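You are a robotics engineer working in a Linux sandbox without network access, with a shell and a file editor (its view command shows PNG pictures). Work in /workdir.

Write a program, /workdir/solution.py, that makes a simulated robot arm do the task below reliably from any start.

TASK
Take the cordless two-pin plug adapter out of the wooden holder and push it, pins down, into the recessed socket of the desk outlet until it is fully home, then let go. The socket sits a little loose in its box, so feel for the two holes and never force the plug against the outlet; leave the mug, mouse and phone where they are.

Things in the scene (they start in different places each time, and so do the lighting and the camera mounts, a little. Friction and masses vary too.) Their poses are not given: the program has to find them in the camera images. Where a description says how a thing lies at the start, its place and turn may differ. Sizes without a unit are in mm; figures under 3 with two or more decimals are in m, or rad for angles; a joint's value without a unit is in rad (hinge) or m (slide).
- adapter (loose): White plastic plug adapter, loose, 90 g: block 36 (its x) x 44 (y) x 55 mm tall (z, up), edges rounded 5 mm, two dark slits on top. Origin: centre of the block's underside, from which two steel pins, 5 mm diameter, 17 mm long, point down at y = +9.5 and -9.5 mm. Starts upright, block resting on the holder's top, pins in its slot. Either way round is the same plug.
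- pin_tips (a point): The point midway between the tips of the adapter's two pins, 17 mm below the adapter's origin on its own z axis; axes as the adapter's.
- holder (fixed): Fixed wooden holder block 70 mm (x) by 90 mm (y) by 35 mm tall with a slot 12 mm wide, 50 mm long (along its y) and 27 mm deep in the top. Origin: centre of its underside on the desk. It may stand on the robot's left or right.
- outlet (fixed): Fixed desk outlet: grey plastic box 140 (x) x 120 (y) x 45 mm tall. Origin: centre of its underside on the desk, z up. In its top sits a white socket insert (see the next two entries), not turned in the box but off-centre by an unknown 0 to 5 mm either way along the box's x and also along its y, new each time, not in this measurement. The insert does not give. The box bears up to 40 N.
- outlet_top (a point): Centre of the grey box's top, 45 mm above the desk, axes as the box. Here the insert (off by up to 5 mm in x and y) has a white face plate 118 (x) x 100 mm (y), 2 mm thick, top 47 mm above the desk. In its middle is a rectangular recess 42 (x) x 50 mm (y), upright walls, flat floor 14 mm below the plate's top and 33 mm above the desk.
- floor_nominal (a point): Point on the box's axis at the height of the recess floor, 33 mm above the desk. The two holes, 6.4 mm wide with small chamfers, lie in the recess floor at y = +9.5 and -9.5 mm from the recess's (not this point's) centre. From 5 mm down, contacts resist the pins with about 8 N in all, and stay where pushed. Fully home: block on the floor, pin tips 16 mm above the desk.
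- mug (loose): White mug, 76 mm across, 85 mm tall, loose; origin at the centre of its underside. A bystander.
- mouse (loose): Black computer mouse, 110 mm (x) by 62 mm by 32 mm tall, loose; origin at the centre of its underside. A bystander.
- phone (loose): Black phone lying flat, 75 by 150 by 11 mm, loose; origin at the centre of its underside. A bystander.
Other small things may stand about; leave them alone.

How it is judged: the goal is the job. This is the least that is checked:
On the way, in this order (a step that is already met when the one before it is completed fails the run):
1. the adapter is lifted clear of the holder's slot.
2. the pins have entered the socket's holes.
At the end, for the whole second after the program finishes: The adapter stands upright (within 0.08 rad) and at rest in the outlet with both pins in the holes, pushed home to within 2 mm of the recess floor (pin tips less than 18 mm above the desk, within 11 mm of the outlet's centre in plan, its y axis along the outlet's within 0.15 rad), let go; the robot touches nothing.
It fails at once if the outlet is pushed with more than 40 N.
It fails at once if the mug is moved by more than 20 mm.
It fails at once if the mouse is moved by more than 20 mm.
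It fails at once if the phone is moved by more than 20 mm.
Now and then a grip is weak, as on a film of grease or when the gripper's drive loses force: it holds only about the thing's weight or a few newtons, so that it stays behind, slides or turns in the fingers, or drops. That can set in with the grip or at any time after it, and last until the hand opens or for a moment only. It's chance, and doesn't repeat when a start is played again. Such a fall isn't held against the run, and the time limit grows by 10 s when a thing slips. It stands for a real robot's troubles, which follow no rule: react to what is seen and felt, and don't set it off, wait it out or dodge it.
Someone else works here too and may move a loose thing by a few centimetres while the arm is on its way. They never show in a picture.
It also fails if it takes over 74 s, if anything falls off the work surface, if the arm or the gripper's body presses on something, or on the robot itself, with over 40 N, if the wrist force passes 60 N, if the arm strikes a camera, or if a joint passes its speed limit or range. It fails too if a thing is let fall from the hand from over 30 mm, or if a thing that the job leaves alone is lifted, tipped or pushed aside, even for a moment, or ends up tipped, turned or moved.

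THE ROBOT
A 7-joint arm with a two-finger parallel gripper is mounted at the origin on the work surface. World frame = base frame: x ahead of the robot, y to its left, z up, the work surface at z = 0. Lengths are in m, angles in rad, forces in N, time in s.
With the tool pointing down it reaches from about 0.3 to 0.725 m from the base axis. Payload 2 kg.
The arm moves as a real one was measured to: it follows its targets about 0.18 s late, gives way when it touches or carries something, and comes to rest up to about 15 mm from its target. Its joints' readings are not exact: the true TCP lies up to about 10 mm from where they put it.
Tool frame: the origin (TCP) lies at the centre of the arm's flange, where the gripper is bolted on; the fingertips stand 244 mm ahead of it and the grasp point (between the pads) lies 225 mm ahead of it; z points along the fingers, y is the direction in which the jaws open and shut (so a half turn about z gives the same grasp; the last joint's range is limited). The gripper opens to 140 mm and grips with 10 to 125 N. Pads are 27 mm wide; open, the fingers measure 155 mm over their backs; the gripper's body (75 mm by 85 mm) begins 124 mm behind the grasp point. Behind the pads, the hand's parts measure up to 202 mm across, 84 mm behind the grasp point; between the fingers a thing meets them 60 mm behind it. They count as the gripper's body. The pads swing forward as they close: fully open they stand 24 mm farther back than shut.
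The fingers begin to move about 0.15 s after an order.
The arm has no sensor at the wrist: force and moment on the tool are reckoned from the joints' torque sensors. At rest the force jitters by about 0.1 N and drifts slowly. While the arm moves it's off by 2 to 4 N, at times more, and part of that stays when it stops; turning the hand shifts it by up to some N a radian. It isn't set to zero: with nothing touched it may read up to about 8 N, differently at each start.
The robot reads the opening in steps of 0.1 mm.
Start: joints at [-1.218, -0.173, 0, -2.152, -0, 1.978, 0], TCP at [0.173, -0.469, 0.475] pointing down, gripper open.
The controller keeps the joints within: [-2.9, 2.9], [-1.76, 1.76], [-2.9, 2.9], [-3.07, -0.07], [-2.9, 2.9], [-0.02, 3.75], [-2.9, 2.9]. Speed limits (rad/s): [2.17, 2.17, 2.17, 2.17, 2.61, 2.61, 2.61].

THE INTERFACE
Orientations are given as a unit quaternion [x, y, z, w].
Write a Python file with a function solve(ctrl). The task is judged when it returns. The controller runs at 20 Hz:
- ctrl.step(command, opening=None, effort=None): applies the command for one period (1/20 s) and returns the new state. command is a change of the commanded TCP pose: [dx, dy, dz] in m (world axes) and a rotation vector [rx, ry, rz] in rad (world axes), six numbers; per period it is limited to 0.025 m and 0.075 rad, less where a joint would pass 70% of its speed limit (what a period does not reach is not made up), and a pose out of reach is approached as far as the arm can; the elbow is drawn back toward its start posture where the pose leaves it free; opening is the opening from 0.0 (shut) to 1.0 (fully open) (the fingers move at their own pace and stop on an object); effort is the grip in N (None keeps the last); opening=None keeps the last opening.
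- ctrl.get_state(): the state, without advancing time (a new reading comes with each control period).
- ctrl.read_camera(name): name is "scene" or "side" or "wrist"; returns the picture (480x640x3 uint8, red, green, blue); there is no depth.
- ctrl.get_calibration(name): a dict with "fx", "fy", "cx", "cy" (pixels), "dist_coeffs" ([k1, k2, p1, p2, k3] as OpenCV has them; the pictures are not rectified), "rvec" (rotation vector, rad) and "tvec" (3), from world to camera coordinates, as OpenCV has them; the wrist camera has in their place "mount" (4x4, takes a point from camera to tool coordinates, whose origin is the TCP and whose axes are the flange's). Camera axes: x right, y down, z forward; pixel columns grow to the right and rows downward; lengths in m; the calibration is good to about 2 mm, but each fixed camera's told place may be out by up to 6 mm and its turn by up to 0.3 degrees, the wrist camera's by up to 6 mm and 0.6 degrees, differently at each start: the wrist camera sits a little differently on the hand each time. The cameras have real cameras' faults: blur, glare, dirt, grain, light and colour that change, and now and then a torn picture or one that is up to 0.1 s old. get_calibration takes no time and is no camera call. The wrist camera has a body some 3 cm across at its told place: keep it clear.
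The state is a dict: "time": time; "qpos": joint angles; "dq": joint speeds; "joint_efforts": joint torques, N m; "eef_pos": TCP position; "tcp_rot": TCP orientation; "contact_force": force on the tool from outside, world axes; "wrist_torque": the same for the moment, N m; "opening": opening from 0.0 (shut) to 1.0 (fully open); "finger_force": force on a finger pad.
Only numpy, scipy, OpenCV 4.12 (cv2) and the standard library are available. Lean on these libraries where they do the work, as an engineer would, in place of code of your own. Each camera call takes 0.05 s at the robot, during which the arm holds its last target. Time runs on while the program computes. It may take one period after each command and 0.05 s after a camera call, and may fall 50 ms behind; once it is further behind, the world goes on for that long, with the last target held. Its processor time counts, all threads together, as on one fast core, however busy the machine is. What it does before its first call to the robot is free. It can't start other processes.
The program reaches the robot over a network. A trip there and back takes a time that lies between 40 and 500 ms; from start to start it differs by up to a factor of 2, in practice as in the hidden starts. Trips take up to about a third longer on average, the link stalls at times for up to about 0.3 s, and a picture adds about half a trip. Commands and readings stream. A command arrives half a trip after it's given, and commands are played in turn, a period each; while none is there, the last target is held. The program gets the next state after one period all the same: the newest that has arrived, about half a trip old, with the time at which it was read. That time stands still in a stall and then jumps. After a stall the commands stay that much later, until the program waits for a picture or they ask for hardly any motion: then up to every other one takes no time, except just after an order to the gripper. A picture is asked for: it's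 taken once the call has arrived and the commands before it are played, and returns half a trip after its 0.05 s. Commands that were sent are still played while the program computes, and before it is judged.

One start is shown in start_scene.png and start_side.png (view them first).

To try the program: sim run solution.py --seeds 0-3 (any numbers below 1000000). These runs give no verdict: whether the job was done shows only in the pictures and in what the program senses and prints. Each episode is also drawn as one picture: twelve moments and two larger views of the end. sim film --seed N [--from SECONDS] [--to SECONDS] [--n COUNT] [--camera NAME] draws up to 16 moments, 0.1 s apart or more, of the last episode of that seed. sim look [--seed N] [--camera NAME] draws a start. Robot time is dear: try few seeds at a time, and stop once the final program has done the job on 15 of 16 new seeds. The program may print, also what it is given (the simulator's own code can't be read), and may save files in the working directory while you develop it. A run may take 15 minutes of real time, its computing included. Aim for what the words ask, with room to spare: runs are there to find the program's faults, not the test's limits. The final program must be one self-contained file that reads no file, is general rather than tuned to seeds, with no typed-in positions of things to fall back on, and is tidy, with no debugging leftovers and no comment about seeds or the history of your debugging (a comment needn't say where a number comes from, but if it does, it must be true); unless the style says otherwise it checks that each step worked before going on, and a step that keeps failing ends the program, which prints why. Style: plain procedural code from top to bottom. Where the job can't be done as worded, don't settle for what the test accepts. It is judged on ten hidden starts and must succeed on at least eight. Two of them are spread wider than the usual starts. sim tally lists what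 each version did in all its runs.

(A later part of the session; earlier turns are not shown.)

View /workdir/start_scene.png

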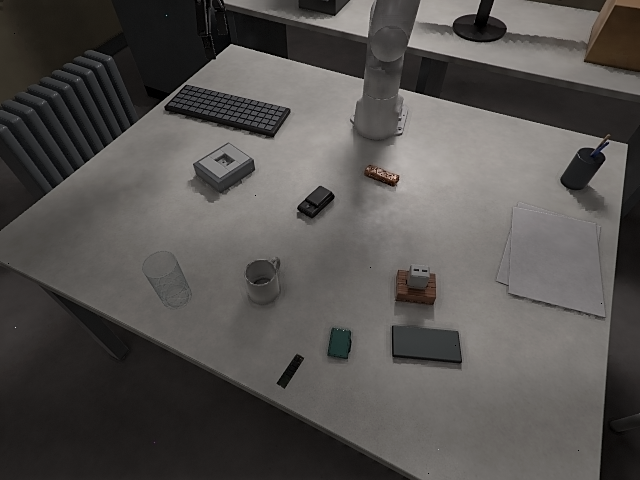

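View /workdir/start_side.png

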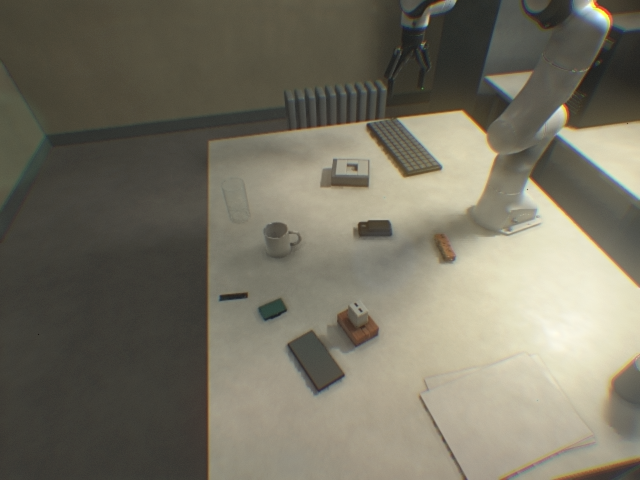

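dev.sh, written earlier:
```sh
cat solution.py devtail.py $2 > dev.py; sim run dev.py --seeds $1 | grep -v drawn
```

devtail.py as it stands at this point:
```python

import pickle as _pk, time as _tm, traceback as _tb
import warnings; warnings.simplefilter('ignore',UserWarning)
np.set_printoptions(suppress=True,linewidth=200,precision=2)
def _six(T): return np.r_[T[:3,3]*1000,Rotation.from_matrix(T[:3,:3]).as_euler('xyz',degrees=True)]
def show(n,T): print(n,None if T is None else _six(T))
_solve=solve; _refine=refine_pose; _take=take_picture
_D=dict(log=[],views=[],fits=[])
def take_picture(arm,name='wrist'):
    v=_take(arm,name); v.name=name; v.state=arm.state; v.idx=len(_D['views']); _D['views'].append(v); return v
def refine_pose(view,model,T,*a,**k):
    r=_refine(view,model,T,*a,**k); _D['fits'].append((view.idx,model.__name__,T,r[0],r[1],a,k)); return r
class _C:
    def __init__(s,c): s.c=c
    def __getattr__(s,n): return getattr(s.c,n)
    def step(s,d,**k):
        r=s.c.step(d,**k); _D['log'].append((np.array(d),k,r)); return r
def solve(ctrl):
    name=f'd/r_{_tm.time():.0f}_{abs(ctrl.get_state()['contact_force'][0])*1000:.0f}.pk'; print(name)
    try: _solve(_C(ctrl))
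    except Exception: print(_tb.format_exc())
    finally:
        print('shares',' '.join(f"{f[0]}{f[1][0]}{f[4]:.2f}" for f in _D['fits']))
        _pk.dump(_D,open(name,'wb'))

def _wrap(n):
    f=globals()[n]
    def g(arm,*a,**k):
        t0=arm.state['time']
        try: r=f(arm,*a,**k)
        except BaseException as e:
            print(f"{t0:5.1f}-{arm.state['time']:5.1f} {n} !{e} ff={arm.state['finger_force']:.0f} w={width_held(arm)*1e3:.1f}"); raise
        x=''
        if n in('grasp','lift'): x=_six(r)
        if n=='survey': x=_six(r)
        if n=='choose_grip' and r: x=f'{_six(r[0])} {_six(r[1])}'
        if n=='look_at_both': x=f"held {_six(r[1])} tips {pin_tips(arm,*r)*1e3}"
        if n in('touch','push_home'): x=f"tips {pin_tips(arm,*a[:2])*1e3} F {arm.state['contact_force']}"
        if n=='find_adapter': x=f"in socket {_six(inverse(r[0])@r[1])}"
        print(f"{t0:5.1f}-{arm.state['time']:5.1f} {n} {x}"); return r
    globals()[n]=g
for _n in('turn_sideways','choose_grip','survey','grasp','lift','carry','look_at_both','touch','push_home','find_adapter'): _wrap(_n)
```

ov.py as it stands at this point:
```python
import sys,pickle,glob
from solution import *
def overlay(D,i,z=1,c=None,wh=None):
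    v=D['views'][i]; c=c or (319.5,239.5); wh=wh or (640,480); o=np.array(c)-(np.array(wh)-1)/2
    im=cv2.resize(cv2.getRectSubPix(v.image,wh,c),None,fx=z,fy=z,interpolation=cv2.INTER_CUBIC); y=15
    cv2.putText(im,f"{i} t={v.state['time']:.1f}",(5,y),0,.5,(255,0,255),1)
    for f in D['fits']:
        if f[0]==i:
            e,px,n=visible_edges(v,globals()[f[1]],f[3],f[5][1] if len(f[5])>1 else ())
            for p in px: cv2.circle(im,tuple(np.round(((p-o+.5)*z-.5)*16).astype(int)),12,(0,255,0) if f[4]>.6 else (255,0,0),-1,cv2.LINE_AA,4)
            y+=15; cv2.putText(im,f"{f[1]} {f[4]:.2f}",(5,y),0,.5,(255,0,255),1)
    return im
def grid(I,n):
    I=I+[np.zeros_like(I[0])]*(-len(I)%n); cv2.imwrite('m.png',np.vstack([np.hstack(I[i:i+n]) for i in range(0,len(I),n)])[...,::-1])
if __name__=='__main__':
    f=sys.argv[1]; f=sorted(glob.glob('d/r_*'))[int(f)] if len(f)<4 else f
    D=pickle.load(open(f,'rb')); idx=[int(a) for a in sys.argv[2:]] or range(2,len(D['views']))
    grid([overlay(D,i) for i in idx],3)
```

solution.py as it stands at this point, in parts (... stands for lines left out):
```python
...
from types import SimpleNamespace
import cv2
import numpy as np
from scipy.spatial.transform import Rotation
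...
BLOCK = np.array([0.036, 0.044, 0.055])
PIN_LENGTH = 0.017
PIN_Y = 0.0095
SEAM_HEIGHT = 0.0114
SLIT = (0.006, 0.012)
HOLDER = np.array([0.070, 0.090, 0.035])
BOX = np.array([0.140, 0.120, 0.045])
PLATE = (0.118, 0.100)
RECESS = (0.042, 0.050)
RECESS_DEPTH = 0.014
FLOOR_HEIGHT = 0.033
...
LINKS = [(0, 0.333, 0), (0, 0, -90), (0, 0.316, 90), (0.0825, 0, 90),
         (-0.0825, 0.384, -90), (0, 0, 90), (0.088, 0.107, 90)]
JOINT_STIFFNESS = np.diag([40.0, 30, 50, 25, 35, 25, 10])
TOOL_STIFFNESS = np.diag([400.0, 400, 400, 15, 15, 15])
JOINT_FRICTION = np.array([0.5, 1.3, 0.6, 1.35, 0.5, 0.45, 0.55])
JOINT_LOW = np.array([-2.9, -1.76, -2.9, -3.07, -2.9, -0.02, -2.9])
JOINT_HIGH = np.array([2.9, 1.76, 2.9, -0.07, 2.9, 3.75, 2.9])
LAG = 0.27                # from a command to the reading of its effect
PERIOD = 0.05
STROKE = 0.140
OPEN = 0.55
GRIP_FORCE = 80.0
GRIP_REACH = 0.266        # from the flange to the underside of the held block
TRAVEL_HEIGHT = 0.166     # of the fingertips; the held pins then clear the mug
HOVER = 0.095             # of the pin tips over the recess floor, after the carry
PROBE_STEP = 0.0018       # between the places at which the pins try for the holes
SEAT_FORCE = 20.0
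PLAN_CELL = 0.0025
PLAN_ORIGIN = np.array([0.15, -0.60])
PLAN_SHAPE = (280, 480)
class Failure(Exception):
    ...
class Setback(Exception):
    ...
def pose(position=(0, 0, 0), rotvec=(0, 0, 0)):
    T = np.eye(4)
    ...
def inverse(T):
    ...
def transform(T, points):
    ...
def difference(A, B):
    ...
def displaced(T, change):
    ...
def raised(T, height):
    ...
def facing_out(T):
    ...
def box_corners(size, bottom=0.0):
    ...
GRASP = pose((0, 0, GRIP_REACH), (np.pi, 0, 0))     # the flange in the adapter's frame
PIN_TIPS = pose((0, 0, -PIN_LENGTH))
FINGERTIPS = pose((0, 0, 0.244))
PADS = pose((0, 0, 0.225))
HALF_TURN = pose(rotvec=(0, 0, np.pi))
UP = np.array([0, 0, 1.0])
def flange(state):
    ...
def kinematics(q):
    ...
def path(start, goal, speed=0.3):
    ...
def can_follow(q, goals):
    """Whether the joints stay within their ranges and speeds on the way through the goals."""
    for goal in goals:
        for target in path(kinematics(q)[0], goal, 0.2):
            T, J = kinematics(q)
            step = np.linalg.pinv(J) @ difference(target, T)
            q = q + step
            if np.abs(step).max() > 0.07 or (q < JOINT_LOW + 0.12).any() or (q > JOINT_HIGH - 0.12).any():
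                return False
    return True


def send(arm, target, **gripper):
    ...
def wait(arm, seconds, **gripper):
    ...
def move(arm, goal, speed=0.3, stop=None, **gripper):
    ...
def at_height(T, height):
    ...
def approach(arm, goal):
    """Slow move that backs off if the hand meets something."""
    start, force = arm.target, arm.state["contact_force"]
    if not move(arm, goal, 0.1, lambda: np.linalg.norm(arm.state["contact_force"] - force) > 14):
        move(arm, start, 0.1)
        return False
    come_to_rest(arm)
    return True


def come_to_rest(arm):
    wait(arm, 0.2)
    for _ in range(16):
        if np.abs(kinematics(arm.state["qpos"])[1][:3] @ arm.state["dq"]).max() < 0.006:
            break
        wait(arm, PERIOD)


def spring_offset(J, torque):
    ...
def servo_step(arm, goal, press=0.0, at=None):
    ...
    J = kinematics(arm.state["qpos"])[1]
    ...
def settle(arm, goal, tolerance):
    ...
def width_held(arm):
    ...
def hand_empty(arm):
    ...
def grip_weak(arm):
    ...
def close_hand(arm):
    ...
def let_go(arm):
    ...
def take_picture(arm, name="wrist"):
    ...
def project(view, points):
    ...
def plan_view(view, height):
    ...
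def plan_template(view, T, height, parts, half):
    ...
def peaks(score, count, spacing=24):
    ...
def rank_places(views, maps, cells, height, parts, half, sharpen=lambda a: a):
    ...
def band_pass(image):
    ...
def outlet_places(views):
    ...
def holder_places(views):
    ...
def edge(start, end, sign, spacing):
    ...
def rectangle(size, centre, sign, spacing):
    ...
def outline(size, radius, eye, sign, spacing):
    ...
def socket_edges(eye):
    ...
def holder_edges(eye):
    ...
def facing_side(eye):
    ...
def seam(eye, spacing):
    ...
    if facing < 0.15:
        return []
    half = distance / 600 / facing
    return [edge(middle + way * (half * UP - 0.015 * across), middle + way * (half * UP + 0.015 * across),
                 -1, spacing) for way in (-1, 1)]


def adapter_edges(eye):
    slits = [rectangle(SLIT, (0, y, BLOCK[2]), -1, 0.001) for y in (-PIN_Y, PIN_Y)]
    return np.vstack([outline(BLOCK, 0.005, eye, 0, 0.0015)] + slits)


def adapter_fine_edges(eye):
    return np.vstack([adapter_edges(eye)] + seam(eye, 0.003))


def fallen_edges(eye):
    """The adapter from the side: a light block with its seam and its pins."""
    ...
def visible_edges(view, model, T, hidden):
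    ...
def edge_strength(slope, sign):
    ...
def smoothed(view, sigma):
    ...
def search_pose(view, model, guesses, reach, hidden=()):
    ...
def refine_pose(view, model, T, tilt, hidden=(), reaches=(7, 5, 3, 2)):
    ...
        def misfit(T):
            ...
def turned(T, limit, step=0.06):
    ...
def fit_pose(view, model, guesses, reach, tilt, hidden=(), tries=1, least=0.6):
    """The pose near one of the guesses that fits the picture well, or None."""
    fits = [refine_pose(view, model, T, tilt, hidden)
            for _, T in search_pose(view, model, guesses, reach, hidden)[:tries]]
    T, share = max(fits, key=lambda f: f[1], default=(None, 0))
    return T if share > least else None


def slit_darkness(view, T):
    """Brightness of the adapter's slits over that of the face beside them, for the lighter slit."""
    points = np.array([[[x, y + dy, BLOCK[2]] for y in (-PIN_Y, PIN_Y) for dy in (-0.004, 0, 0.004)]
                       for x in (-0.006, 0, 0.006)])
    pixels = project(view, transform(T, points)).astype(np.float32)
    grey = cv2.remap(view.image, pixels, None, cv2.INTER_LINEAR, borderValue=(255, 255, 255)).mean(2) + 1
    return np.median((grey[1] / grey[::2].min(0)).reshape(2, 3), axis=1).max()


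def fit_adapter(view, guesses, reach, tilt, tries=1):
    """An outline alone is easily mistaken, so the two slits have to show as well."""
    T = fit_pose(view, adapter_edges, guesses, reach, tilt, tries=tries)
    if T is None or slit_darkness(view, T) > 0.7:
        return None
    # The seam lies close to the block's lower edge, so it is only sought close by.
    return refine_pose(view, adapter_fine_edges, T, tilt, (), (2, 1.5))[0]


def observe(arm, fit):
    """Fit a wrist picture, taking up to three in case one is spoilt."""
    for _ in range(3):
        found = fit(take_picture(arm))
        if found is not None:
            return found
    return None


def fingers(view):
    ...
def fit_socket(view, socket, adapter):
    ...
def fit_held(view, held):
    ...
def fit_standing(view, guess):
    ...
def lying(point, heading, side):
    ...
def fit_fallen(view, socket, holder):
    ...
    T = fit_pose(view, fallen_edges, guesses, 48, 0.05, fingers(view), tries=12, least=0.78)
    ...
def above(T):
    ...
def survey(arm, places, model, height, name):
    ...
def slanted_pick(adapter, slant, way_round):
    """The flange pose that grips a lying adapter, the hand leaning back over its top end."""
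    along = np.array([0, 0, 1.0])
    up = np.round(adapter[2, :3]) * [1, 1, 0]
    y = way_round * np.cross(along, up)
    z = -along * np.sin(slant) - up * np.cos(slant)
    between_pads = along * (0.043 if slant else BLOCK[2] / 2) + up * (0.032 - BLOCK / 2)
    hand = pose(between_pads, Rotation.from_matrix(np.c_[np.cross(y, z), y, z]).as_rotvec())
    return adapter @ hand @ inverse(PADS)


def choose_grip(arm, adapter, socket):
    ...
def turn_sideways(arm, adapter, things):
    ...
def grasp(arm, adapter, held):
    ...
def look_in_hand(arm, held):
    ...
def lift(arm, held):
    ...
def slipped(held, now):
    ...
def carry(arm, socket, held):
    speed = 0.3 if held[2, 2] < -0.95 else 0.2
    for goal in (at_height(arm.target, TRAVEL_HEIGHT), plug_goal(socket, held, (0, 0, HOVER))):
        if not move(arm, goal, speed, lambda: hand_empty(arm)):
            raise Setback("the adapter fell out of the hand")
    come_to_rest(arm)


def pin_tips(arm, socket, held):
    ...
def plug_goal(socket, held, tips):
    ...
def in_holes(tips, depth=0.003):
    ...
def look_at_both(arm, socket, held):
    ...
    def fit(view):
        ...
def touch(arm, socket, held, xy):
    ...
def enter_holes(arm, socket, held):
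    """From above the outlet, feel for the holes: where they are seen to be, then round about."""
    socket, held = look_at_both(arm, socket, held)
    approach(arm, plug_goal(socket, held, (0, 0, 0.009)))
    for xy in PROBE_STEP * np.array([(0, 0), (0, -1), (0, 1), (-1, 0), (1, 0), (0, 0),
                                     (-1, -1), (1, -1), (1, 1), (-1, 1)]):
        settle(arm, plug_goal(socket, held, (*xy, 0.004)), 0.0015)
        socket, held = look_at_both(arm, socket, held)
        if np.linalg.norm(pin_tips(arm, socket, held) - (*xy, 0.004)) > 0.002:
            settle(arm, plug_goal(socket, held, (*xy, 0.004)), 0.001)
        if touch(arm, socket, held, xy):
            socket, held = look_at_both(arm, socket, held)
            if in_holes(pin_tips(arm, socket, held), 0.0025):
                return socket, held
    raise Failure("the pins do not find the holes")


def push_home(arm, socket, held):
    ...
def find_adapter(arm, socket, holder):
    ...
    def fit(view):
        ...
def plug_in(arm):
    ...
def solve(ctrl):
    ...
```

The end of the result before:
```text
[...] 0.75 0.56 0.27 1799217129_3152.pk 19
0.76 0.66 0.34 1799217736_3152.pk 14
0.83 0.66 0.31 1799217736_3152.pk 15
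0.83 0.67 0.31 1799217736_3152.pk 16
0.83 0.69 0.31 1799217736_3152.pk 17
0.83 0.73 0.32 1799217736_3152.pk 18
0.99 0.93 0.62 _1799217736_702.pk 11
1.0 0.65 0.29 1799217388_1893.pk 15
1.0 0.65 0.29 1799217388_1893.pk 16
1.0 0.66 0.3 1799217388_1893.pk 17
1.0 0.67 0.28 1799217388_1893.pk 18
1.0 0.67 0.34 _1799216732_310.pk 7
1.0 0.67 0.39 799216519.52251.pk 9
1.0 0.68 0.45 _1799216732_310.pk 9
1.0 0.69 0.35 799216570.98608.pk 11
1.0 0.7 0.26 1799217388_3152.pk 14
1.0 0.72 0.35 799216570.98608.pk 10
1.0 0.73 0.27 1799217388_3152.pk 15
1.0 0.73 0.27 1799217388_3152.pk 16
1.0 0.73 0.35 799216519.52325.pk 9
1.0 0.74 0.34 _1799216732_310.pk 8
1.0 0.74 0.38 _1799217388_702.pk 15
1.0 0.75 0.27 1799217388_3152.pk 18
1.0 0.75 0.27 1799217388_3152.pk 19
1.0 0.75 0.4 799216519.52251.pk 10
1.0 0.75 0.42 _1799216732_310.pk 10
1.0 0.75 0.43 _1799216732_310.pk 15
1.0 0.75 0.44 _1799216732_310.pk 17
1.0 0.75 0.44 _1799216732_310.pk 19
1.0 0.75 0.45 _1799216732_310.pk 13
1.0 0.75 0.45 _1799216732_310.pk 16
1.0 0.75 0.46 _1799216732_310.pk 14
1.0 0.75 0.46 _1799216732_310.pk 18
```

```bash
cd /workdir; python3 - <<'E'
s=open('solution.py').read()
def rep(a,b):
    global s
    assert s.count(a)==1,a
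    s=s.replace(a,b)
def between(a,b,new):
    global s
    i=s.index(a); j=s.index(b,i); s=s[:i]+new+s[j:]
between("def slit_darkness","def fit_adapter","")
rep('''    T = fit_pose(view, adapter_edges, guesses, reach, tilt, tries=tries)
    if T is None or slit_darkness(view, T) > 0.7:
''','''    T = fit_pose(view, adapter_edges, guesses, reach, tilt, tries=tries, least=0.55)
    if T is None or refine_pose(view, slit_edges, T, 0.001, reaches=(2,))[1] < 0.87:
''')
rep("tilt, (), (2, 1.5))[0]","tilt, reaches=(2, 1.5))[0]")
between("def adapter_edges","def adapter_fine_edges",'''def slit_edges(eye):
    return np.vstack([rectangle(SLIT, (0, y, BLOCK[2]), -1, 0.001) for y in (-PIN_Y, PIN_Y)])


def adapter_edges(eye):
    return np.vstack([outline(BLOCK, 0.005, eye, 0, 0.0015), slit_edges(eye)])


''')
rep('''    for goal in goals:
        for target in path(kinematics(q)[0], goal, 0.2):
''','''    for goal in goals:
        start = kinematics(q)[0]
        if np.linalg.norm(difference(goal, start)[3:]) > 2.9:     # might go either way round
            return False
        for target in path(start, goal, 0.2):
''')
rep('''    """Slow move that backs off if the hand meets something."""
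    start, force = arm.target, arm.state["contact_force"]
    if not move(arm, goal, 0.1, lambda: np.linalg.norm(arm.state["contact_force"] - force) > 14):
        move(arm, start, 0.1)
        return False
    come_to_rest(arm)
    return True
''','''    """Slow move that backs off, and returns False, if the hand meets something or loses its load."""
    start, force = arm.target, arm.state["contact_force"]
    arrived = move(arm, goal, 0.1,
                   lambda: hand_empty(arm) or np.linalg.norm(arm.state["contact_force"] - force) > 14)
    if not arrived:
        move(arm, start, 0.1)
    come_to_rest(arm)
    return arrived
''')
rep("for _ in range(16):","for _ in range(24):")
rep('''            raise Setback("the adapter fell out of the hand")
    come_to_rest(arm)
''','''            raise Setback("the adapter fell out of the hand")
    come_to_rest(arm)
    if np.linalg.norm(difference(arm.target, flange(arm.state))[:3]) > 0.05:
        raise Failure("the arm did not get to the outlet")
''')
rep('''    socket, held = look_at_both(arm, socket, held)
    approach(arm, plug_goal(socket, held, (0, 0, 0.009)))
''','''    for _ in range(3):
        socket, held = look_at_both(arm, socket, held)
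        if approach(arm, plug_goal(socket, held, (0, 0, 0.009))):
            break
    else:
        raise Failure("something is in the way of the pins")
''')
rep('''    along = np.array([0, 0, 1.0])
    up = np.round''','''    along = UP
    up = np.round''')
open('solution.py','w').write(s)
E
sed -i "s/for f in _D\['fits'\]))/for f in _D['fits'] if f[1] not in('adapter_fine_edges','fallen_edges') and (f[1]!='slit_edges' or f[4]<.97)))/; s/{f\[1\]\[0\]}/{f[1][:2]}/" devtail.py
sed -i 's/f\[5\]\[1\] if len(f\[5\])>1 else ()/f[5][1] if len(f[5])>1 else ()/' ov.py
mv d/r_* drop; sh dev.sh 100-107 | grep -v 'survey\|choose\|carry\|printed'; cat solution.py
```

```text
seed 100: ran (29.36 s, 1.6 s of it while the program computed)
  peaks (forces smoothed over 0.04 s; joint_speed as a share of its limit): {'wrist_N': 20.31, 'joint_speed': 0.52}
    d/r_1799217986_3513.pk
      6.9-  7.1 find_adapter in socket [115.81 245.3    3.34   0.31  -0.43 -49.75]
      7.1- 12.4 grasp [  -0.96    1.3   264.65 -180.      0.74    0.73]
     12.4- 13.7 lift [  -0.92    1.29  264.67 -180.      0.77    0.72]
     16.2- 16.4 look_at_both held [  -0.92    1.29  264.67 -180.      0.77    0.72] tips [ 1.5   4.5  89.72]
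     19.7- 19.9 look_at_both held [  -0.92    1.29  264.67 -180.      0.77    0.72] tips [-2.41 -3.61  4.29]
     20.8- 22.3 touch tips [-0.26 -0.17 -4.58] F [ 6.42 -0.38 -2.97]
     22.3- 22.5 look_at_both held [  -0.92    1.29  264.67 -180.      0.77    0.72] tips [-0.14 -0.43 -4.51]
     22.5- 25.3 push_home tips [ -0.08   0.05 -17.86] F [ 3.02  0.28 17.05]
     27.7- 27.9 find_adapter in socket [-0.11  0.13 -1.3  -0.05  0.65 -0.49]
    The adapter is home.
    shares 2so0.99 2so0.99 3ho0.96 3ho0.96 4ad0.95 4ad0.95 5ad0.92 5ad0.99 6ad0.99 6ad0.99 7ad0.93 8ad0.94 9ad0.83 9sl0.93 9so1.00 10ad0.83 10sl0.96 10so1.00 11ad0.85 11sl0.96 11so1.00 12ad0.83 12ad0.83 12so1.00
seed 101: ran (28.89 s, 1.67 s of it while the program computed)
  peaks (forces smoothed over 0.04 s; joint_speed as a share of its limit): {'wrist_N': 21.95, 'joint_speed': 0.33}
    d/r_1799217986_3802.pk
      7.7-  8.0 find_adapter in socket [  20.02 -229.16   -3.89    0.33    1.1    13.07]
      8.0- 13.5 grasp [ -0.98   0.27 265.15 180.     0.46  -0.12]
     13.5- 14.8 lift [ -0.95   0.28 265.23 179.99   0.46  -0.11]
     17.0- 17.2 look_at_both held [ -0.95   0.28 265.23 179.99   0.46  -0.11] tips [-2.85 -0.66 92.17]
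     20.2- 20.4 look_at_both held [ -0.95   0.28 265.23 179.99   0.46  -0.11] tips [ 1.12 -1.53  3.43]
     20.4- 22.0 touch tips [-0.01 -0.21 -4.66] F [ 0.12 -7.04 -0.65]
     22.0- 22.2 look_at_both held [ -0.95   0.28 265.23 179.99   0.46  -0.11] tips [ 0.34 -0.65 -4.61]
     22.2- 24.9 push_home tips [ -0.4   -0.49 -18.41] F [-0.71 -6.23 20.5 ]
     27.2- 27.4 find_adapter in socket [ 0.52  0.28 -1.67  0.78  0.26  0.4 ]
    The adapter is home.
    shares 2so1.00 2so1.00 3ho0.83 3ho0.60 4ad0.99 4ad0.99 5ad0.96 5ad0.94 6ad0.91 6ad0.90 7ad0.83 8ad0.88 9ad0.84 9so1.00 10ad0.88 10so1.00 11ad0.90 11so1.00 12ad0.86 12ad0.85 12so1.00
seed 102: ran (65.7 s, 2.94 s of it while the program computed)
  peaks (forces smoothed over 0.04 s; joint_speed as a share of its limit): {'wrist_N': 21.58, 'joint_speed': 0.3}
    d/r_1799217986_2585.pk
      8.0-  8.2 find_adapter in socket [214.3  561.92  10.98   1.     0.51 -15.6 ]
      8.2- 14.5 grasp !the grip is weak ff=11 w=43.7
    Trying again: the grip is weak.
     16.7- 16.9 find_adapter in socket [216.82 556.16   8.54   0.5   -1.07 -14.83]
     16.9- 21.0 grasp [ -1.01   1.4  266.98 179.99   0.94  -0.18]
     21.0- 22.1 lift [ -1.02   1.39 266.89 179.99   0.97  -0.16]
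     25.9- 26.0 look_at_both held [ -1.85   1.29 271.84 179.99  -0.2   -0.11] tips [-4.28  6.13 88.9 ]
     29.7- 29.9 look_at_both held [ -1.85   1.29 271.84 179.99  -0.2   -0.11] tips [-1.33 -3.16  4.11]
     30.8- 32.7 touch tips [ 0.37  0.29 -4.7 ] F [ 3.48 -4.02 -0.46]
     32.7- 32.9 look_at_both held [ -1.85   1.29 271.84 179.99  -0.2   -0.11] tips [ 0.46  0.08 -4.58]
    Trying again: the adapter has slipped in the hand.
     35.1- 35.2 find_adapter in socket [ 0.11  1.43 11.17  0.57 -0.11  0.16]
     35.2- 40.3 grasp [   0.17    1.33  266.08 -180.      0.16   -0.09]
     40.3- 40.5 look_at_both held [   0.17    1.33  266.08 -180.      0.16   -0.09] tips [ 0.69 -1.16 -5.04]
     40.5- 43.5 push_home tips [  0.14  -0.03 -17.35] F [ 1.53 -1.4  20.66]
     45.9- 46.0 find_adapter in socket [-2.03  0.45  2.13  0.54  1.62  0.61]
     46.0- 51.7 grasp !the grip is weak ff=4 w=43.9
    Trying again: the grip is weak.
     54.1- 54.2 find_adapter in socket [-0.25 -0.19  0.47 -0.02  0.47  0.02]
     54.2- 58.7 grasp [  -0.46    1.34  267.85 -180.     -0.82    0.21]
     58.7- 58.9 look_at_both held [  -0.46    1.34  267.85 -180.     -0.82    0.21] tips [ -2.51  -1.68 -15.83]
     58.9- 61.7 push_home tips [ -2.46  -1.08 -16.9 ] F [ 3.96 -2.32 18.26]
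     64.0- 64.2 find_adapter in socket [-2.01  0.48  1.45 -0.07  1.72 -0.12]
    The adapter is home.
    shares 2so0.99 2so0.99 3ho0.97 3ho0.97 4ad0.85 4ad0.84 5ad0.83 5ad0.83 6ad0.87 6ad0.86 7ad0.93 8ad0.99 8ad0.93 9ad0.95 9ad0.91 10ad0.96 10ad0.92 11ad0.90 12ad0.82 13ad0.80 13so1.00 14ad0.85 14so0.99 15ad0.85 15so0.99 16ad0.97 16ad0.97 16so1.00 17ad0.89 17ad0.89 18ad0.88 18ad0.88 19ad0.78 20ad0.78 20so1.00 21ad0.83 21ad0.83 21so1.00 22ad0.91 22ad0.87 23ad0.87 23ad0.87 24ad0.80 25ad0.92 25ad0.86 25so1.00 26ad0.87 26ad0.86 27ad0.90 27ad0.90 28ad0.85 29ad0.85 29so0.99 30ad0.80 30ad0.80 30so1.00
seed 103: ran (32.79 s, 1.45 s of it while the program computed)
  peaks (forces smoothed over 0.04 s; joint_speed as a share of its limit): {'wrist_N': 24.04, 'joint_speed': 0.26}
    d/r_1799217986_943.pk
      8.3-  8.4 find_adapter in socket [ -98.02 -399.62   -1.5     0.04    1.08   11.42]
      8.4- 13.5 grasp [  0.35  -2.01 266.24 180.     0.5   -0.05]
     13.5- 14.7 lift [  0.36  -2.01 266.26 180.     0.49  -0.04]
     17.5- 17.6 look_at_both held [  0.36  -2.01 266.26 180.     0.49  -0.04] tips [-8.02  6.25 94.2 ]
     21.1- 21.4 look_at_both held [   1.35   -1.9   270.42 -180.      1.78    0.16] tips [ 3.42 -3.63  0.22]
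     23.2- 24.9 touch tips [ 0.87 -1.21 -4.97] F [-1.92  2.2   7.19]
     24.9- 25.1 look_at_both held [   1.35   -1.9   270.42 -180.      1.78    0.16] tips [ 1.04 -1.12 -4.87]
     25.1- 28.9 push_home tips [  0.02  -0.9  -17.37] F [-2.96  2.48 26.9 ]
     31.1- 31.3 find_adapter in socket [-1.86  0.6   0.11  0.51  1.63 -0.54]
    The adapter is home.
    shares 2so0.96 2so0.96 3ho0.84 3ho0.86 4ad0.94 4ad0.95 5ad0.94 5ad0.89 6ad0.95 6ad0.95 7ad0.83 8ad0.89 9ad0.83 9so0.98 10ad0.93 10so1.00 11ad0.93 11so1.00 12ad0.89 12ad0.89 12so1.00
seed 104: ran (32.01 s, 1.79 s of it while the program computed)
  peaks (forces smoothed over 0.04 s; joint_speed as a share of its limit): {'wrist_N': 23.66, 'joint_speed': 0.27}
    d/r_1799218037_517.pk
      7.3-  7.5 find_adapter in socket [ 23.24 380.24   8.13   0.43   1.33 -16.46]
      7.5- 13.6 grasp [  -1.98    2.14  267.35 -179.99    1.96    0.81]
     13.6- 14.8 lift [  -1.93    2.14  267.38 -179.99    1.99    0.81]
     17.6- 17.8 look_at_both held [  -1.93    2.14  267.38 -179.99    1.99    0.81] tips [-5.58 -4.64 91.72]
     20.4- 20.6 look_at_both held [  -1.93    2.14  267.38 -179.99    1.99    0.81] tips [-1.95 -3.77  3.27]
     22.2- 23.9 touch tips [-0.01 -0.09 -5.51] F [ 0.2  -1.38  5.08]
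     23.9- 24.1 look_at_both held [  -1.93    2.14  267.38 -179.99    1.99    0.81] tips [ 0.1  -0.17 -5.44]
     24.1- 28.0 push_home tips [ -0.39   0.07 -18.17] F [-0.59 -0.4  24.49]
     30.3- 30.5 find_adapter in socket [ 0.47  1.39 -1.    0.86  0.26  0.01]
    The adapter is home.
    shares 2so1.00 2so1.00 3ho0.90 3ho0.90 4ad0.83 4ad0.87 5ad0.85 5ad0.86 6ad0.84 6ad0.84 7ad0.90 8ad0.90 9ad0.85 9so1.00 10ad0.90 10so1.00 11ad0.87 11so0.98 12ad0.93 12ad0.94 12so1.00
seed 105: ran (34.31 s, 1.85 s of it while the program computed)
  peaks (forces smoothed over 0.04 s; joint_speed as a share of its limit): {'wrist_N': 23.04, 'joint_speed': 0.2}
    d/r_1799218040_1026.pk
      7.6-  7.8 find_adapter in socket [ 62.84 478.7   10.67   0.81  -0.52  -1.96]
      7.8- 14.8 grasp [ -2.35  -4.34 265.61 180.    -0.08  -0.27]
     14.8- 16.1 lift [ -2.3   -4.33 265.74 180.    -0.1   -0.34]
     19.6- 19.8 look_at_both held [ -2.3   -4.33 265.74 180.    -0.1   -0.34] tips [-7.29  0.99 93.32]
     23.2- 23.6 look_at_both held [ -2.3   -4.33 265.74 180.    -0.1   -0.34] tips [-0.36 -3.25  3.23]
     25.2- 27.3 touch tips [ 0.59  0.36 -5.77] F [-1.75 -0.27  3.76]
     27.3- 27.5 look_at_both held [ -2.3   -4.33 265.74 180.    -0.1   -0.34] tips [ 0.59  0.1  -5.76]
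     27.5- 30.4 push_home tips [  0.07   0.48 -18.13] F [-3.15  0.32 23.81]
     32.7- 32.9 find_adapter in socket [ 0.25  0.07 -1.11  0.25  0.35 -0.06]
    The adapter is home.
    shares 2so1.00 2so1.00 3ho0.95 3ho0.95 4ad0.96 4ad0.96 5ad0.97 5ad0.97 6ad0.98 6ad0.98 7ad0.91 8ad0.89 9ad0.79 9so1.00 10ad0.83 10so1.00 11ad0.84 11so0.98 12ad0.85 12ad0.85 12so0.98
seed 106: ran (38.08 s, 1.86 s of it while the program computed)
  peaks (forces smoothed over 0.04 s; joint_speed as a share of its limit): {'wrist_N': 20.7, 'joint_speed': 0.26}
    d/r_1799218048_366.pk
      9.4-  9.6 find_adapter in socket [ 289.27 -321.54   -7.51    1.11    0.78   15.92]
      9.6- 14.8 grasp [ -1.07   0.39 266.86 180.     0.3   -0.64]
     14.8- 16.0 lift [ -1.03   0.4  266.91 179.99   0.31  -0.64]
     19.0- 19.3 look_at_both held [ -1.03   0.4  266.91 179.99   0.31  -0.64] tips [-1.85  7.12 92.18]
     22.2- 22.3 look_at_both held [ -1.03   0.4  266.91 179.99   0.31  -0.64] tips [ 2.3  -3.56  3.35]
     23.5- 25.4 touch tips [ 1.11 -0.35 -0.37] F [-2.66 -1.68  5.46]
     26.8- 26.9 look_at_both held [ -1.03   0.4  266.91 179.99   0.31  -0.64] tips [ 0.6  -3.07  2.64]
     26.9- 28.6 touch tips [ 0.07 -2.37 -0.41] F [-2.68 -1.37  6.09]
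     29.7- 29.8 look_at_both held [ -1.03   0.4  266.91 179.99   0.31  -0.64] tips [0.84 0.78 3.22]
     29.8- 31.4 touch tips [ 0.25  1.67 -4.94] F [-1.73 -2.43 -1.24]
     31.4- 31.5 look_at_both held [ -1.03   0.4  266.91 179.99   0.31  -0.64] tips [ 0.55  1.46 -4.98]
     31.5- 34.1 push_home tips [ -0.01   0.91 -17.87] F [-3.75 -2.33 20.57]
     36.3- 36.6 find_adapter in socket [ 0.65  1.42 -1.12  1.21  0.31  0.19]
    The adapter is home.
    shares 2so0.99 2so0.99 3ho0.96 3ho0.94 4ad0.96 4ad0.96 5ad0.95 5ad0.95 6ad0.93 6ad0.93 7ad0.87 8ad0.88 9ad0.84 9so1.00 10ad0.85 10so0.98 11ad0.85 11so0.98 12ad0.86 12so1.00 13ad0.85 13so1.00 14ad0.90 14ad0.93 14so1.00
seed 107: ran (43.83 s, 1.97 s of it while the program computed)
  peaks (forces smoothed over 0.04 s; joint_speed as a share of its limit): {'wrist_N': 22.2, 'joint_speed': 0.31}
    d/r_1799218089_2496.pk
      7.4-  7.6 find_adapter in socket [204.49 269.75   9.     1.38  -0.81 -14.17]
      7.6- 12.9 grasp [ -0.51  -0.63 265.36 180.     0.55  -0.57]
     12.9- 14.2 lift [ -0.48  -0.63 265.42 180.     0.54  -0.57]
     16.6- 16.8 look_at_both held [ -0.48  -0.63 265.42 180.     0.54  -0.57] tips [ 1.15  5.42 93.12]
     19.9- 20.2 look_at_both held [ -0.48  -0.63 265.42 180.     0.54  -0.57] tips [-2.4  -1.52  3.72]
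     21.4- 23.3 touch tips [ 0.73 -1.06  0.21] F [-1.17  5.13  7.74]
     24.3- 24.4 look_at_both held [ -0.48  -0.63 265.42 180.     0.54  -0.57] tips [ 1.12 -0.87  2.73]
     24.4- 26.3 touch tips [ 0.31 -1.27  0.32] F [0.2  4.28 6.48]
     27.7- 27.9 look_at_both held [ -0.48  -0.63 265.42 180.     0.54  -0.57] tips [1.22 1.86 3.13]
     27.9- 29.8 touch tips [-0.    2.69  0.1 ] F [-2.04  4.08  7.55]
     30.8- 31.0 look_at_both held [ -0.48  -0.63 265.42 180.     0.54  -0.57] tips [-0.14  0.38  3.07]
     31.0- 32.9 touch tips [-1.4   0.34  0.14] F [-2.26  4.47  8.38]
     33.9- 34.0 look_at_both held [ -0.48  -0.63 265.42 180.     0.54  -0.57] tips [2.31 0.15 3.39]
     34.0- 35.7 touch tips [ 1.13  0.49 -4.34] F [-0.96  3.58  0.08]
     35.7- 35.8 look_at_both held [ -0.48  -0.63 265.42 180.     0.54  -0.57] tips [ 0.98  0.3  -4.29]
     35.8- 39.7 push_home tips [  0.92   1.05 -16.95] F [-1.81  5.71 21.53]
     42.2- 42.4 find_adapter in socket [ 0.98  0.58 -1.1   0.35  0.74 -0.38]
    The adapter is home.
    shares 2so0.97 2so0.97 3ho0.87 3ho0.87 4ad0.93 4ad0.93 5ad0.95 5ad0.95 6ad0.93 6ad0.93 7ad0.85 8ad0.86 9ad0.80 9so1.00 10ad0.85 10so0.99 11ad0.85 11so0.98 12ad0.84 12so1.00 13ad0.85 13so0.99 14ad0.85 14so0.99 15ad0.84 15so0.98 16ad0.95 16ad0.95 16so1.00
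8 run
"""Take the plug adapter out of its holder and push it home in the desk outlet.

The fixed cameras find the holder and the outlet roughly. The wrist camera then fits
edge models of the adapter and the socket, both in one picture, so that errors of the
arm and of the camera mount cancel. Poses are 4x4 matrices; lengths are in metres.
"""
from types import SimpleNamespace

import cv2
import numpy as np
from scipy.spatial.transform import Rotation

# The things. The socket's frame lies in the middle of the recess floor.
BLOCK = np.array([0.036, 0.044, 0.055])
PIN_LENGTH = 0.017
PIN_Y = 0.0095
SEAM_HEIGHT = 0.0114
SLIT = (0.006, 0.012)
HOLDER = np.array([0.070, 0.090, 0.035])
BOX = np.array([0.140, 0.120, 0.045])
PLATE = (0.118, 0.100)
RECESS = (0.042, 0.050)
RECESS_DEPTH = 0.014
FLOOR_HEIGHT = 0.033

# The arm: modified Denavit-Hartenberg rows (a, d, alpha), its springs and its friction.
LINKS = [(0, 0.333, 0), (0, 0, -90), (0, 0.316, 90), (0.0825, 0, 90),
         (-0.0825, 0.384, -90), (0, 0, 90), (0.088, 0.107, 90)]
JOINT_STIFFNESS = np.diag([40.0, 30, 50, 25, 35, 25, 10])
TOOL_STIFFNESS = np.diag([400.0, 400, 400, 15, 15, 15])
JOINT_FRICTION = np.array([0.5, 1.3, 0.6, 1.35, 0.5, 0.45, 0.55])
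JOINT_LOW = np.array([-2.9, -1.76, -2.9, -3.07, -2.9, -0.02, -2.9])
JOINT_HIGH = np.array([2.9, 1.76, 2.9, -0.07, 2.9, 3.75, 2.9])
LAG = 0.27                # from a command to the reading of its effect
PERIOD = 0.05

STROKE = 0.140
OPEN = 0.55
GRIP_FORCE = 80.0
GRIP_REACH = 0.266        # from the flange to the underside of the held block
TRAVEL_HEIGHT = 0.166     # of the fingertips; the held pins then clear the mug
HOVER = 0.095             # of the pin tips over the recess floor, after the carry
PROBE_STEP = 0.0018       # between the places at which the pins try for the holes
SEAT_FORCE = 20.0

PLAN_CELL = 0.0025
PLAN_ORIGIN = np.array([0.15, -0.60])
PLAN_SHAPE = (280, 480)


class Failure(Exception):
    """A step failed in a way that trying again will not mend."""


class Setback(Exception):
    """A step failed; the adapter has to be let go, found and gripped afresh."""


# ---------------------------------------------------------------- poses

def pose(position=(0, 0, 0), rotvec=(0, 0, 0)):
    T = np.eye(4)
    T[:3, :3] = cv2.Rodrigues(np.array(rotvec, float))[0]
    T[:3, 3] = position
    return T


def inverse(T):
    return np.linalg.inv(T)


def transform(T, points):
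    return points @ T[:3, :3].T + T[:3, 3]


def difference(A, B):
    """Shift and rotation vector, in world axes, that take B to A."""
    return np.r_[A[:3, 3] - B[:3, 3], Rotation.from_matrix(A[:3, :3] @ B[:3, :3].T).as_rotvec()]


def displaced(T, change):
    out = pose(T[:3, 3] + change[:3], change[3:])
    out[:3, :3] = out[:3, :3] @ T[:3, :3]
    return out


def raised(T, height):
    return pose((0, 0, height)) @ T


def facing_out(T):
    """Of an upright thing's two equivalent frames, the one whose x points away from the robot."""
    return T if T[0, 0] >= 0 else T @ HALF_TURN


def box_corners(size, bottom=0.0):
    return np.array([[a * size[0] / 2, b * size[1] / 2, bottom + c * size[2]]
                     for c in (0, 1) for a, b in ((1, 1), (-1, 1), (-1, -1), (1, -1))])
< truncated lines 238-752 >
...or turn in np.arange(-0.6, 0.61, 0.15)]
        adapter = fit_adapter(view, guesses, 30, 5 * tilt, tries=4)
    return None if adapter is None else inverse(view.flange) @ adapter


def fit_standing(view, guess):
    """The adapter on its pins near the guess, upright or leaning."""
    adapter = fit_adapter(view, turned(guess, 0.3), 60, 0.01, tries=2)
    if adapter is None:
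        guesses = [T @ pose((0, 0, lift), (roll, pitch, 0)) for T in turned(guess, 0.4, 0.2)
                   for lift in (0, 0.015) for roll in (-0.25, 0, 0.25) for pitch in (-0.25, 0, 0.25)]
        adapter = fit_adapter(view, guesses, 60, 0.1, tries=5)
    return adapter


def lying(point, heading, side):
    """The adapter lying over a point of a level surface, its x (side 0) or y (side 1) vertical."""
    return (pose(point + [0, 0, BLOCK[side] / 2], (0, 0, heading)) @ pose(rotvec=(0, np.pi / 2, 0))
            @ pose((0, 0, -BLOCK[2] / 2), (0, 0, side * np.pi / 2)))


def fit_fallen(view, socket, holder):
    """The adapter on its side under the hand: on the outlet, on the holder or on the desk."""
    below = pose((*(view.flange @ FINGERTIPS)[:2, 3], holder[2, 3]))
    surfaces = [(socket @ pose((0, 0, RECESS_DEPTH)), BOX), (holder @ pose((0, 0, HOLDER[2])), HOLDER)]
    points = [below[:3, 3] + (x, y, 0) for x in (-0.075, 0, 0.075) for y in (-0.075, 0, 0.075)]
    points += [top[:3, 3] for top, _ in surfaces if np.linalg.norm(top[:2, 3] - below[:2, 3]) < 0.15]
    guesses = [lying(point, heading, side) for point in points for side in (0, 1)
               for heading in np.radians(np.arange(0, 360, 15))]
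    T = fit_pose(view, fallen_edges, guesses, 48, 0.05, fingers(view), tries=12, least=0.78)
    if T is None:
        return None
    # The distance of so faint an outline is unsure: follow the line of sight down to a surface.
    side, eye = int(abs(T[2, 1]) > abs(T[2, 0])), view.camera[:3, 3]
    sight = transform(T, BLOCK * [0, 0, 0.5]) - eye
    for top, size in surfaces + [(below, np.ones(3))]:
        middle = eye + sight * (top[2, 3] + BLOCK[side] / 2 - eye[2]) / sight[2]
        if (np.abs(transform(inverse(top), middle)[:2]) < size[:2] / 2).all():
            return lying(middle - [0, 0, BLOCK[side] / 2], np.arctan2(T[1, 2], T[0, 2]), side)
    return None


# ---------------------------------------------------------------- steps of the job

def above(T):
    """The flange pointing straight down at travel height over an upright thing."""
    yaw = np.arctan2(T[1, 0], T[0, 0])
    return at_height(pose(T[:3, 3], (0, 0, yaw)) @ GRASP, TRAVEL_HEIGHT)


def survey(arm, places, model, height, name):
    """Visit the likely places in turn until the wrist camera confirms the thing."""
    for place in places[:3]:
        move(arm, above(place), opening=OPEN)
        come_to_rest(arm)
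        for limit, tries in ((0.18, 2), (np.pi / 2, 4)):
            guesses = turned(raised(place, height), limit)
            found = observe(arm, lambda view: fit_pose(view, model, guesses, 42, 0.02, fingers(view), tries))
            if found is not None:
                return facing_out(found)
    raise Failure(f"the {name} was not found")


def slanted_pick(adapter, slant, way_round):
    """The flange pose that grips a lying adapter, the hand leaning back over its top end."""
    along = UP
    up = np.round(adapter[2, :3]) * [1, 1, 0]
    y = way_round * np.cross(along, up)
    z = -along * np.sin(slant) - up * np.cos(slant)
    between_pads = along * (0.043 if slant else BLOCK[2] / 2) + up * (0.032 - BLOCK / 2)
    hand = pose(between_pads, Rotation.from_matrix(np.c_[np.cross(y, z), y, z]).as_rotvec())
    return adapter @ hand @ inverse(PADS)


def choose_grip(arm, adapter, socket):
    """The adapter's frame and the pose in the hand to grip it at, or None if out of reach.

    A standing adapter is gripped from above. A lying one is gripped aslant, so that the
    hand slants the other way once the pins point down.
    """
    if adapter[2, 2] > 0.7:
        return facing_out(adapter), inverse(GRASP)
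    for way_round in (1, -1):
        for slant in np.radians([45, 54, 62]):
            pick = slanted_pick(adapter, slant, way_round)
            over = at_height(pick, TRAVEL_HEIGHT)
            for frame in (adapter, adapter @ HALF_TURN):
                held = inverse(pick) @ frame
                plug = [plug_goal(socket, held, (0, 0, z)) for z in (HOVER, -PIN_LENGTH)]
                if can_follow(arm.state["qpos"], [over, pick, over] + plug):
                    return frame, held
    return None


def turn_sideways(arm, adapter, things):
    """Turn a lying adapter to point left or right, at the nearer thing, so that there is room behind."""
    nearer = min(things, key=lambda T: np.linalg.norm(T[:3, 3] - adapter[:3, 3]))
    pins = -adapter[:2, 2]
    turn = np.sign(nearer[1, 3] - adapter[1, 3]) * np.sign(pins[0]) * np.pi / 2 - np.arctan(pins[1] / pins[0])
    pick = facing_out(slanted_pick(adapter, 0, 1))
    place = displaced(pick, np.array([0, 0, 0, 0, 0, turn]))
    move(arm, raised(pick, 0.08), opening=OPEN)
    if not approach(arm, raised(pick, 0.004)):
        raise Setback("the hand met something on its way to the adapter")
    settle(arm, pick, 0.003)
    close_hand(arm)
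    if hand_empty(arm) or grip_weak(arm):
        raise Setback("the fallen adapter is not held")
    move(arm, raised(pick, 0.02))
    move(arm, raised(place, 0.02))
    approach(arm, place)
    let_go(arm)
    return place @ inverse(pick) @ adapter


def grasp(arm, adapter, held):
    """Grip the adapter so that it lies at about `held` in the hand; returns how it does lie."""
    goal = adapter @ inverse(held)
    if np.linalg.norm(difference(goal, arm.target) * [1, 1, 0, 0.1, 0.1, 0.1]) > 0.04:
        move(arm, at_height(arm.target, TRAVEL_HEIGHT))
        move(arm, at_height(goal, TRAVEL_HEIGHT), 0.2)
        come_to_rest(arm)
    for back, tolerance in ((0.05, 0.004), (0.0, 0.002)):
        goal = adapter @ inverse(held) @ pose((0, 0, -back))
        if not approach(arm, goal):
            raise Setback("the hand met something on its way to the adapter")
        settle(arm, goal, tolerance)
        adapter = observe(arm, lambda view: fit_adapter(view, turned(adapter, 0.12), 72, 0.01, tries=2))
        if adapter is None:
            raise Setback("the adapter is no longer where it was")
    if np.linalg.norm(difference(adapter, flange(arm.state) @ held)[:3]) > 0.005:
        settle(arm, adapter @ inverse(held), 0.002)
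    close_hand(arm)
    held = look_in_hand(arm, held)
    if held is None:
        raise Setback("the adapter does not lie between the pads as it should")
    if grip_weak(arm):
        raise Setback("the grip is weak")
    return held


def look_in_hand(arm, held):
    if hand_empty(arm):
        raise Setback("the adapter is not in the hand")
    return observe(arm, lambda view: fit_held(view, held))


def lift(arm, held):
    """Lift the pins clear, and put the adapter back if the grip does not hold."""
    start = flange(arm.state)
    move(arm, raised(arm.target, 0.04), 0.08, lambda: grip_weak(arm))
    come_to_rest(arm)
    now = look_in_hand(arm, held)
    if now is not None and not grip_weak(arm) and not slipped(held, now):
        return now
    back = start if now is None else start @ held @ inverse(now)
    settle(arm, at_height(back, (flange(arm.state) @ FINGERTIPS)[2, 3]), 0.002)
    approach(arm, back)
    raise Setback("the grip gave way as the adapter was lifted")


def slipped(held, now):
    change = difference(now, held)
    return np.linalg.norm(change[:3]) > 0.005 or np.linalg.norm(change[3:]) > 0.1


def carry(arm, socket, held):
    speed = 0.3 if held[2, 2] < -0.95 else 0.2
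    for goal in (at_height(arm.target, TRAVEL_HEIGHT), plug_goal(socket, held, (0, 0, HOVER))):
        if not move(arm, goal, speed, lambda: hand_empty(arm)):
            raise Setback("the adapter fell out of the hand")
    come_to_rest(arm)
    if np.linalg.norm(difference(arm.target, flange(arm.state))[:3]) > 0.05:
        raise Failure("the arm did not get to the outlet")


def pin_tips(arm, socket, held):
    """Where the pin tips are, in the socket's frame."""
    return (inverse(socket) @ flange(arm.state) @ held @ PIN_TIPS)[:3, 3]


def plug_goal(socket, held, tips):
    """The flange pose that puts the pin tips there, the adapter square to the socket."""
    return socket @ pose(tips) @ inverse(held @ PIN_TIPS)


def in_holes(tips, depth=0.003):
    return tips[2] < -depth and np.linalg.norm(tips[:2]) < 0.005


def look_at_both(arm, socket, held):
    """The socket, and the adapter in the hand, from one picture."""
    def fit(view):
        now = fit_held(view, held)
        seen = None if now is None else fit_socket(view, socket, view.flange @ now)
        if seen is None:
            return None
        # The white block shows poorly on the white plate: unless it has moved, the old fit is better.
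        tops = project(view, np.array([transform(view.flange @ T, BLOCK * [0, 0, 1]) for T in (held, now)]))
        return seen, now if np.linalg.norm(tops[1] - tops[0]) > 1 else held

    found = None if hand_empty(arm) else observe(arm, fit)
    if found is None:
        look_in_hand(arm, held)
        return socket, held
    return found


def touch(arm, socket, held, xy):
    """Lower the pins gently; whether they sink in rather than stop on the floor."""
    height = pin_tips(arm, socket, held)[2]
    for k in range(round((height + 0.005) / 0.0003) + 10):
        servo_step(arm, plug_goal(socket, held, (*xy, max(height - 0.0003 * k, -0.005))))
        if in_holes(pin_tips(arm, socket, held)):
            come_to_rest(arm)
            return True
    arm.integral[:] = 0
    return False


def enter_holes(arm, socket, held):
    """From above the outlet, feel for the holes: where they are seen to be, then round about."""
    for _ in range(3):
        socket, held = look_at_both(arm, socket, held)
        if approach(arm, plug_goal(socket, held, (0, 0, 0.009))):
            break
    else:
        raise Failure("something is in the way of the pins")
    for xy in PROBE_STEP * np.array([(0, 0), (0, -1), (0, 1), (-1, 0), (1, 0), (0, 0),
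                                     (-1, -1), (1, -1), (1, 1), (-1, 1)]):
        settle(arm, plug_goal(socket, held, (*xy, 0.004)), 0.0015)
        socket, held = look_at_both(arm, socket, held)
        if np.linalg.norm(pin_tips(arm, socket, held) - (*xy, 0.004)) > 0.002:
            settle(arm, plug_goal(socket, held, (*xy, 0.004)), 0.001)
        if touch(arm, socket, held, xy):
            socket, held = look_at_both(arm, socket, held)
            if in_holes(pin_tips(arm, socket, held), 0.0025):
                return socket, held
    raise Failure("the pins do not find the holes")


def push_home(arm, socket, held):
    """Press with a slowly rising force until the block stops firmly on the floor."""
    if grip_weak(arm):
        raise Setback("the grip is too weak to push with")
    zero, start = arm.state["contact_force"][2], pin_tips(arm, socket, held)
    forces = []
    for k in range(75):
        tips = (*start[:2], max(start[2] - 0.0005 * k, -PIN_LENGTH))
        servo_step(arm, plug_goal(socket, held, tips), min(0.4 * k, SEAT_FORCE + 2), socket[:3, 3])
        forces.append(arm.state["contact_force"][2] - zero)
        slid = pin_tips(arm, socket, held)[2] < -PIN_LENGTH - 0.005
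        if slid or grip_weak(arm) or np.mean(forces[-3:]) > SEAT_FORCE:
            break
    firm = np.mean(forces[-3:]) > 0.7 * SEAT_FORCE and not slid
    depth = pin_tips(arm, socket, held)[2]
    send(arm, flange(arm.state))
    if not firm or depth > -PIN_LENGTH + 0.003:
        raise Setback("the push did not end on the floor of the recess")


def find_adapter(arm, socket, holder):
    """The socket and the adapter: standing in the holder or the outlet, or else fallen."""
    tips = (arm.target @ FINGERTIPS)[:3, 3]
    stand = min(holder @ pose((0, 0, HOLDER[2])), socket, key=lambda T: np.linalg.norm(T[:3, 3] - tips))

    def fit(view):
        adapter = fit_standing(view, stand)
        if adapter is None:
            return None
        seen = fit_socket(view, socket, adapter) if stand is socket else None
        return socket if seen is None else seen, adapter

    found = observe(arm, fit) if np.linalg.norm(stand[:2, 3] - tips[:2]) < 0.04 else None
    if found is not None:
        return found
    # A fall is noticed late, so the adapter may lie back along the way.
    way = (holder[:3, 3] - socket[:3, 3]) * [1, 1, 0]
    way /= np.linalg.norm(way)
    for back in (0.04, 0.18, -0.1):
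        move(arm, raised(above(pose(tips + back * way)), 0.07), opening=1.0)
        come_to_rest(arm)
        view = take_picture(arm)
        adapter = fit_fallen(view, socket, holder)
        if adapter is None:
            adapter = fit_standing(view, stand)
        if adapter is not None:
            wait(arm, PERIOD, opening=OPEN)
            return socket, adapter
    raise Failure("the adapter was not found")


def plug_in(arm):
    views = [take_picture(arm, name) for name in ("scene", "side")]
    socket = survey(arm, outlet_places(views), socket_edges, FLOOR_HEIGHT, "outlet")
    holder = survey(arm, holder_places(views), holder_edges, 0, "holder")
    pushed, tries = False, 0
    while True:
        socket, adapter = find_adapter(arm, socket, holder)
        tips = (inverse(socket) @ adapter @ PIN_TIPS)[:3, 3]
        if pushed and in_holes(tips, PIN_LENGTH - 0.002):
            return
        pushed, tries = False, tries + 1
        if tries > 5:
            raise Failure("the adapter is not home after five tries")
        try:
            grip = choose_grip(arm, adapter, socket)
            if grip is None:
                grip = choose_grip(arm, turn_sideways(arm, adapter, (socket, holder)), socket)
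            if grip is None:
                raise Failure("the arm cannot take the adapter from where it fell to the outlet")
            held = grasp(arm, *grip)
            if in_holes(tips, 0):
                socket, held = look_at_both(arm, socket, held)
            if not in_holes(pin_tips(arm, socket, held)):
                held = lift(arm, held)
                carry(arm, socket, held)
                socket, entered = enter_holes(arm, socket, held)
                if slipped(held, entered):
                    raise Setback("the adapter has slipped in the hand")
                held = entered
            push_home(arm, socket, held)
            pushed = True
        except Setback as setback:
            print(f"Trying again: {setback}.")
        let_go(arm)


def solve(ctrl):
    state = ctrl.get_state()
    arm = SimpleNamespace(ctrl=ctrl, state=state, target=flange(state), integral=np.zeros(7))
    try:
        plug_in(arm)
        print("The adapter is home.")
    except Failure as failure:
        print(f"Stopped: {failure}.")
```

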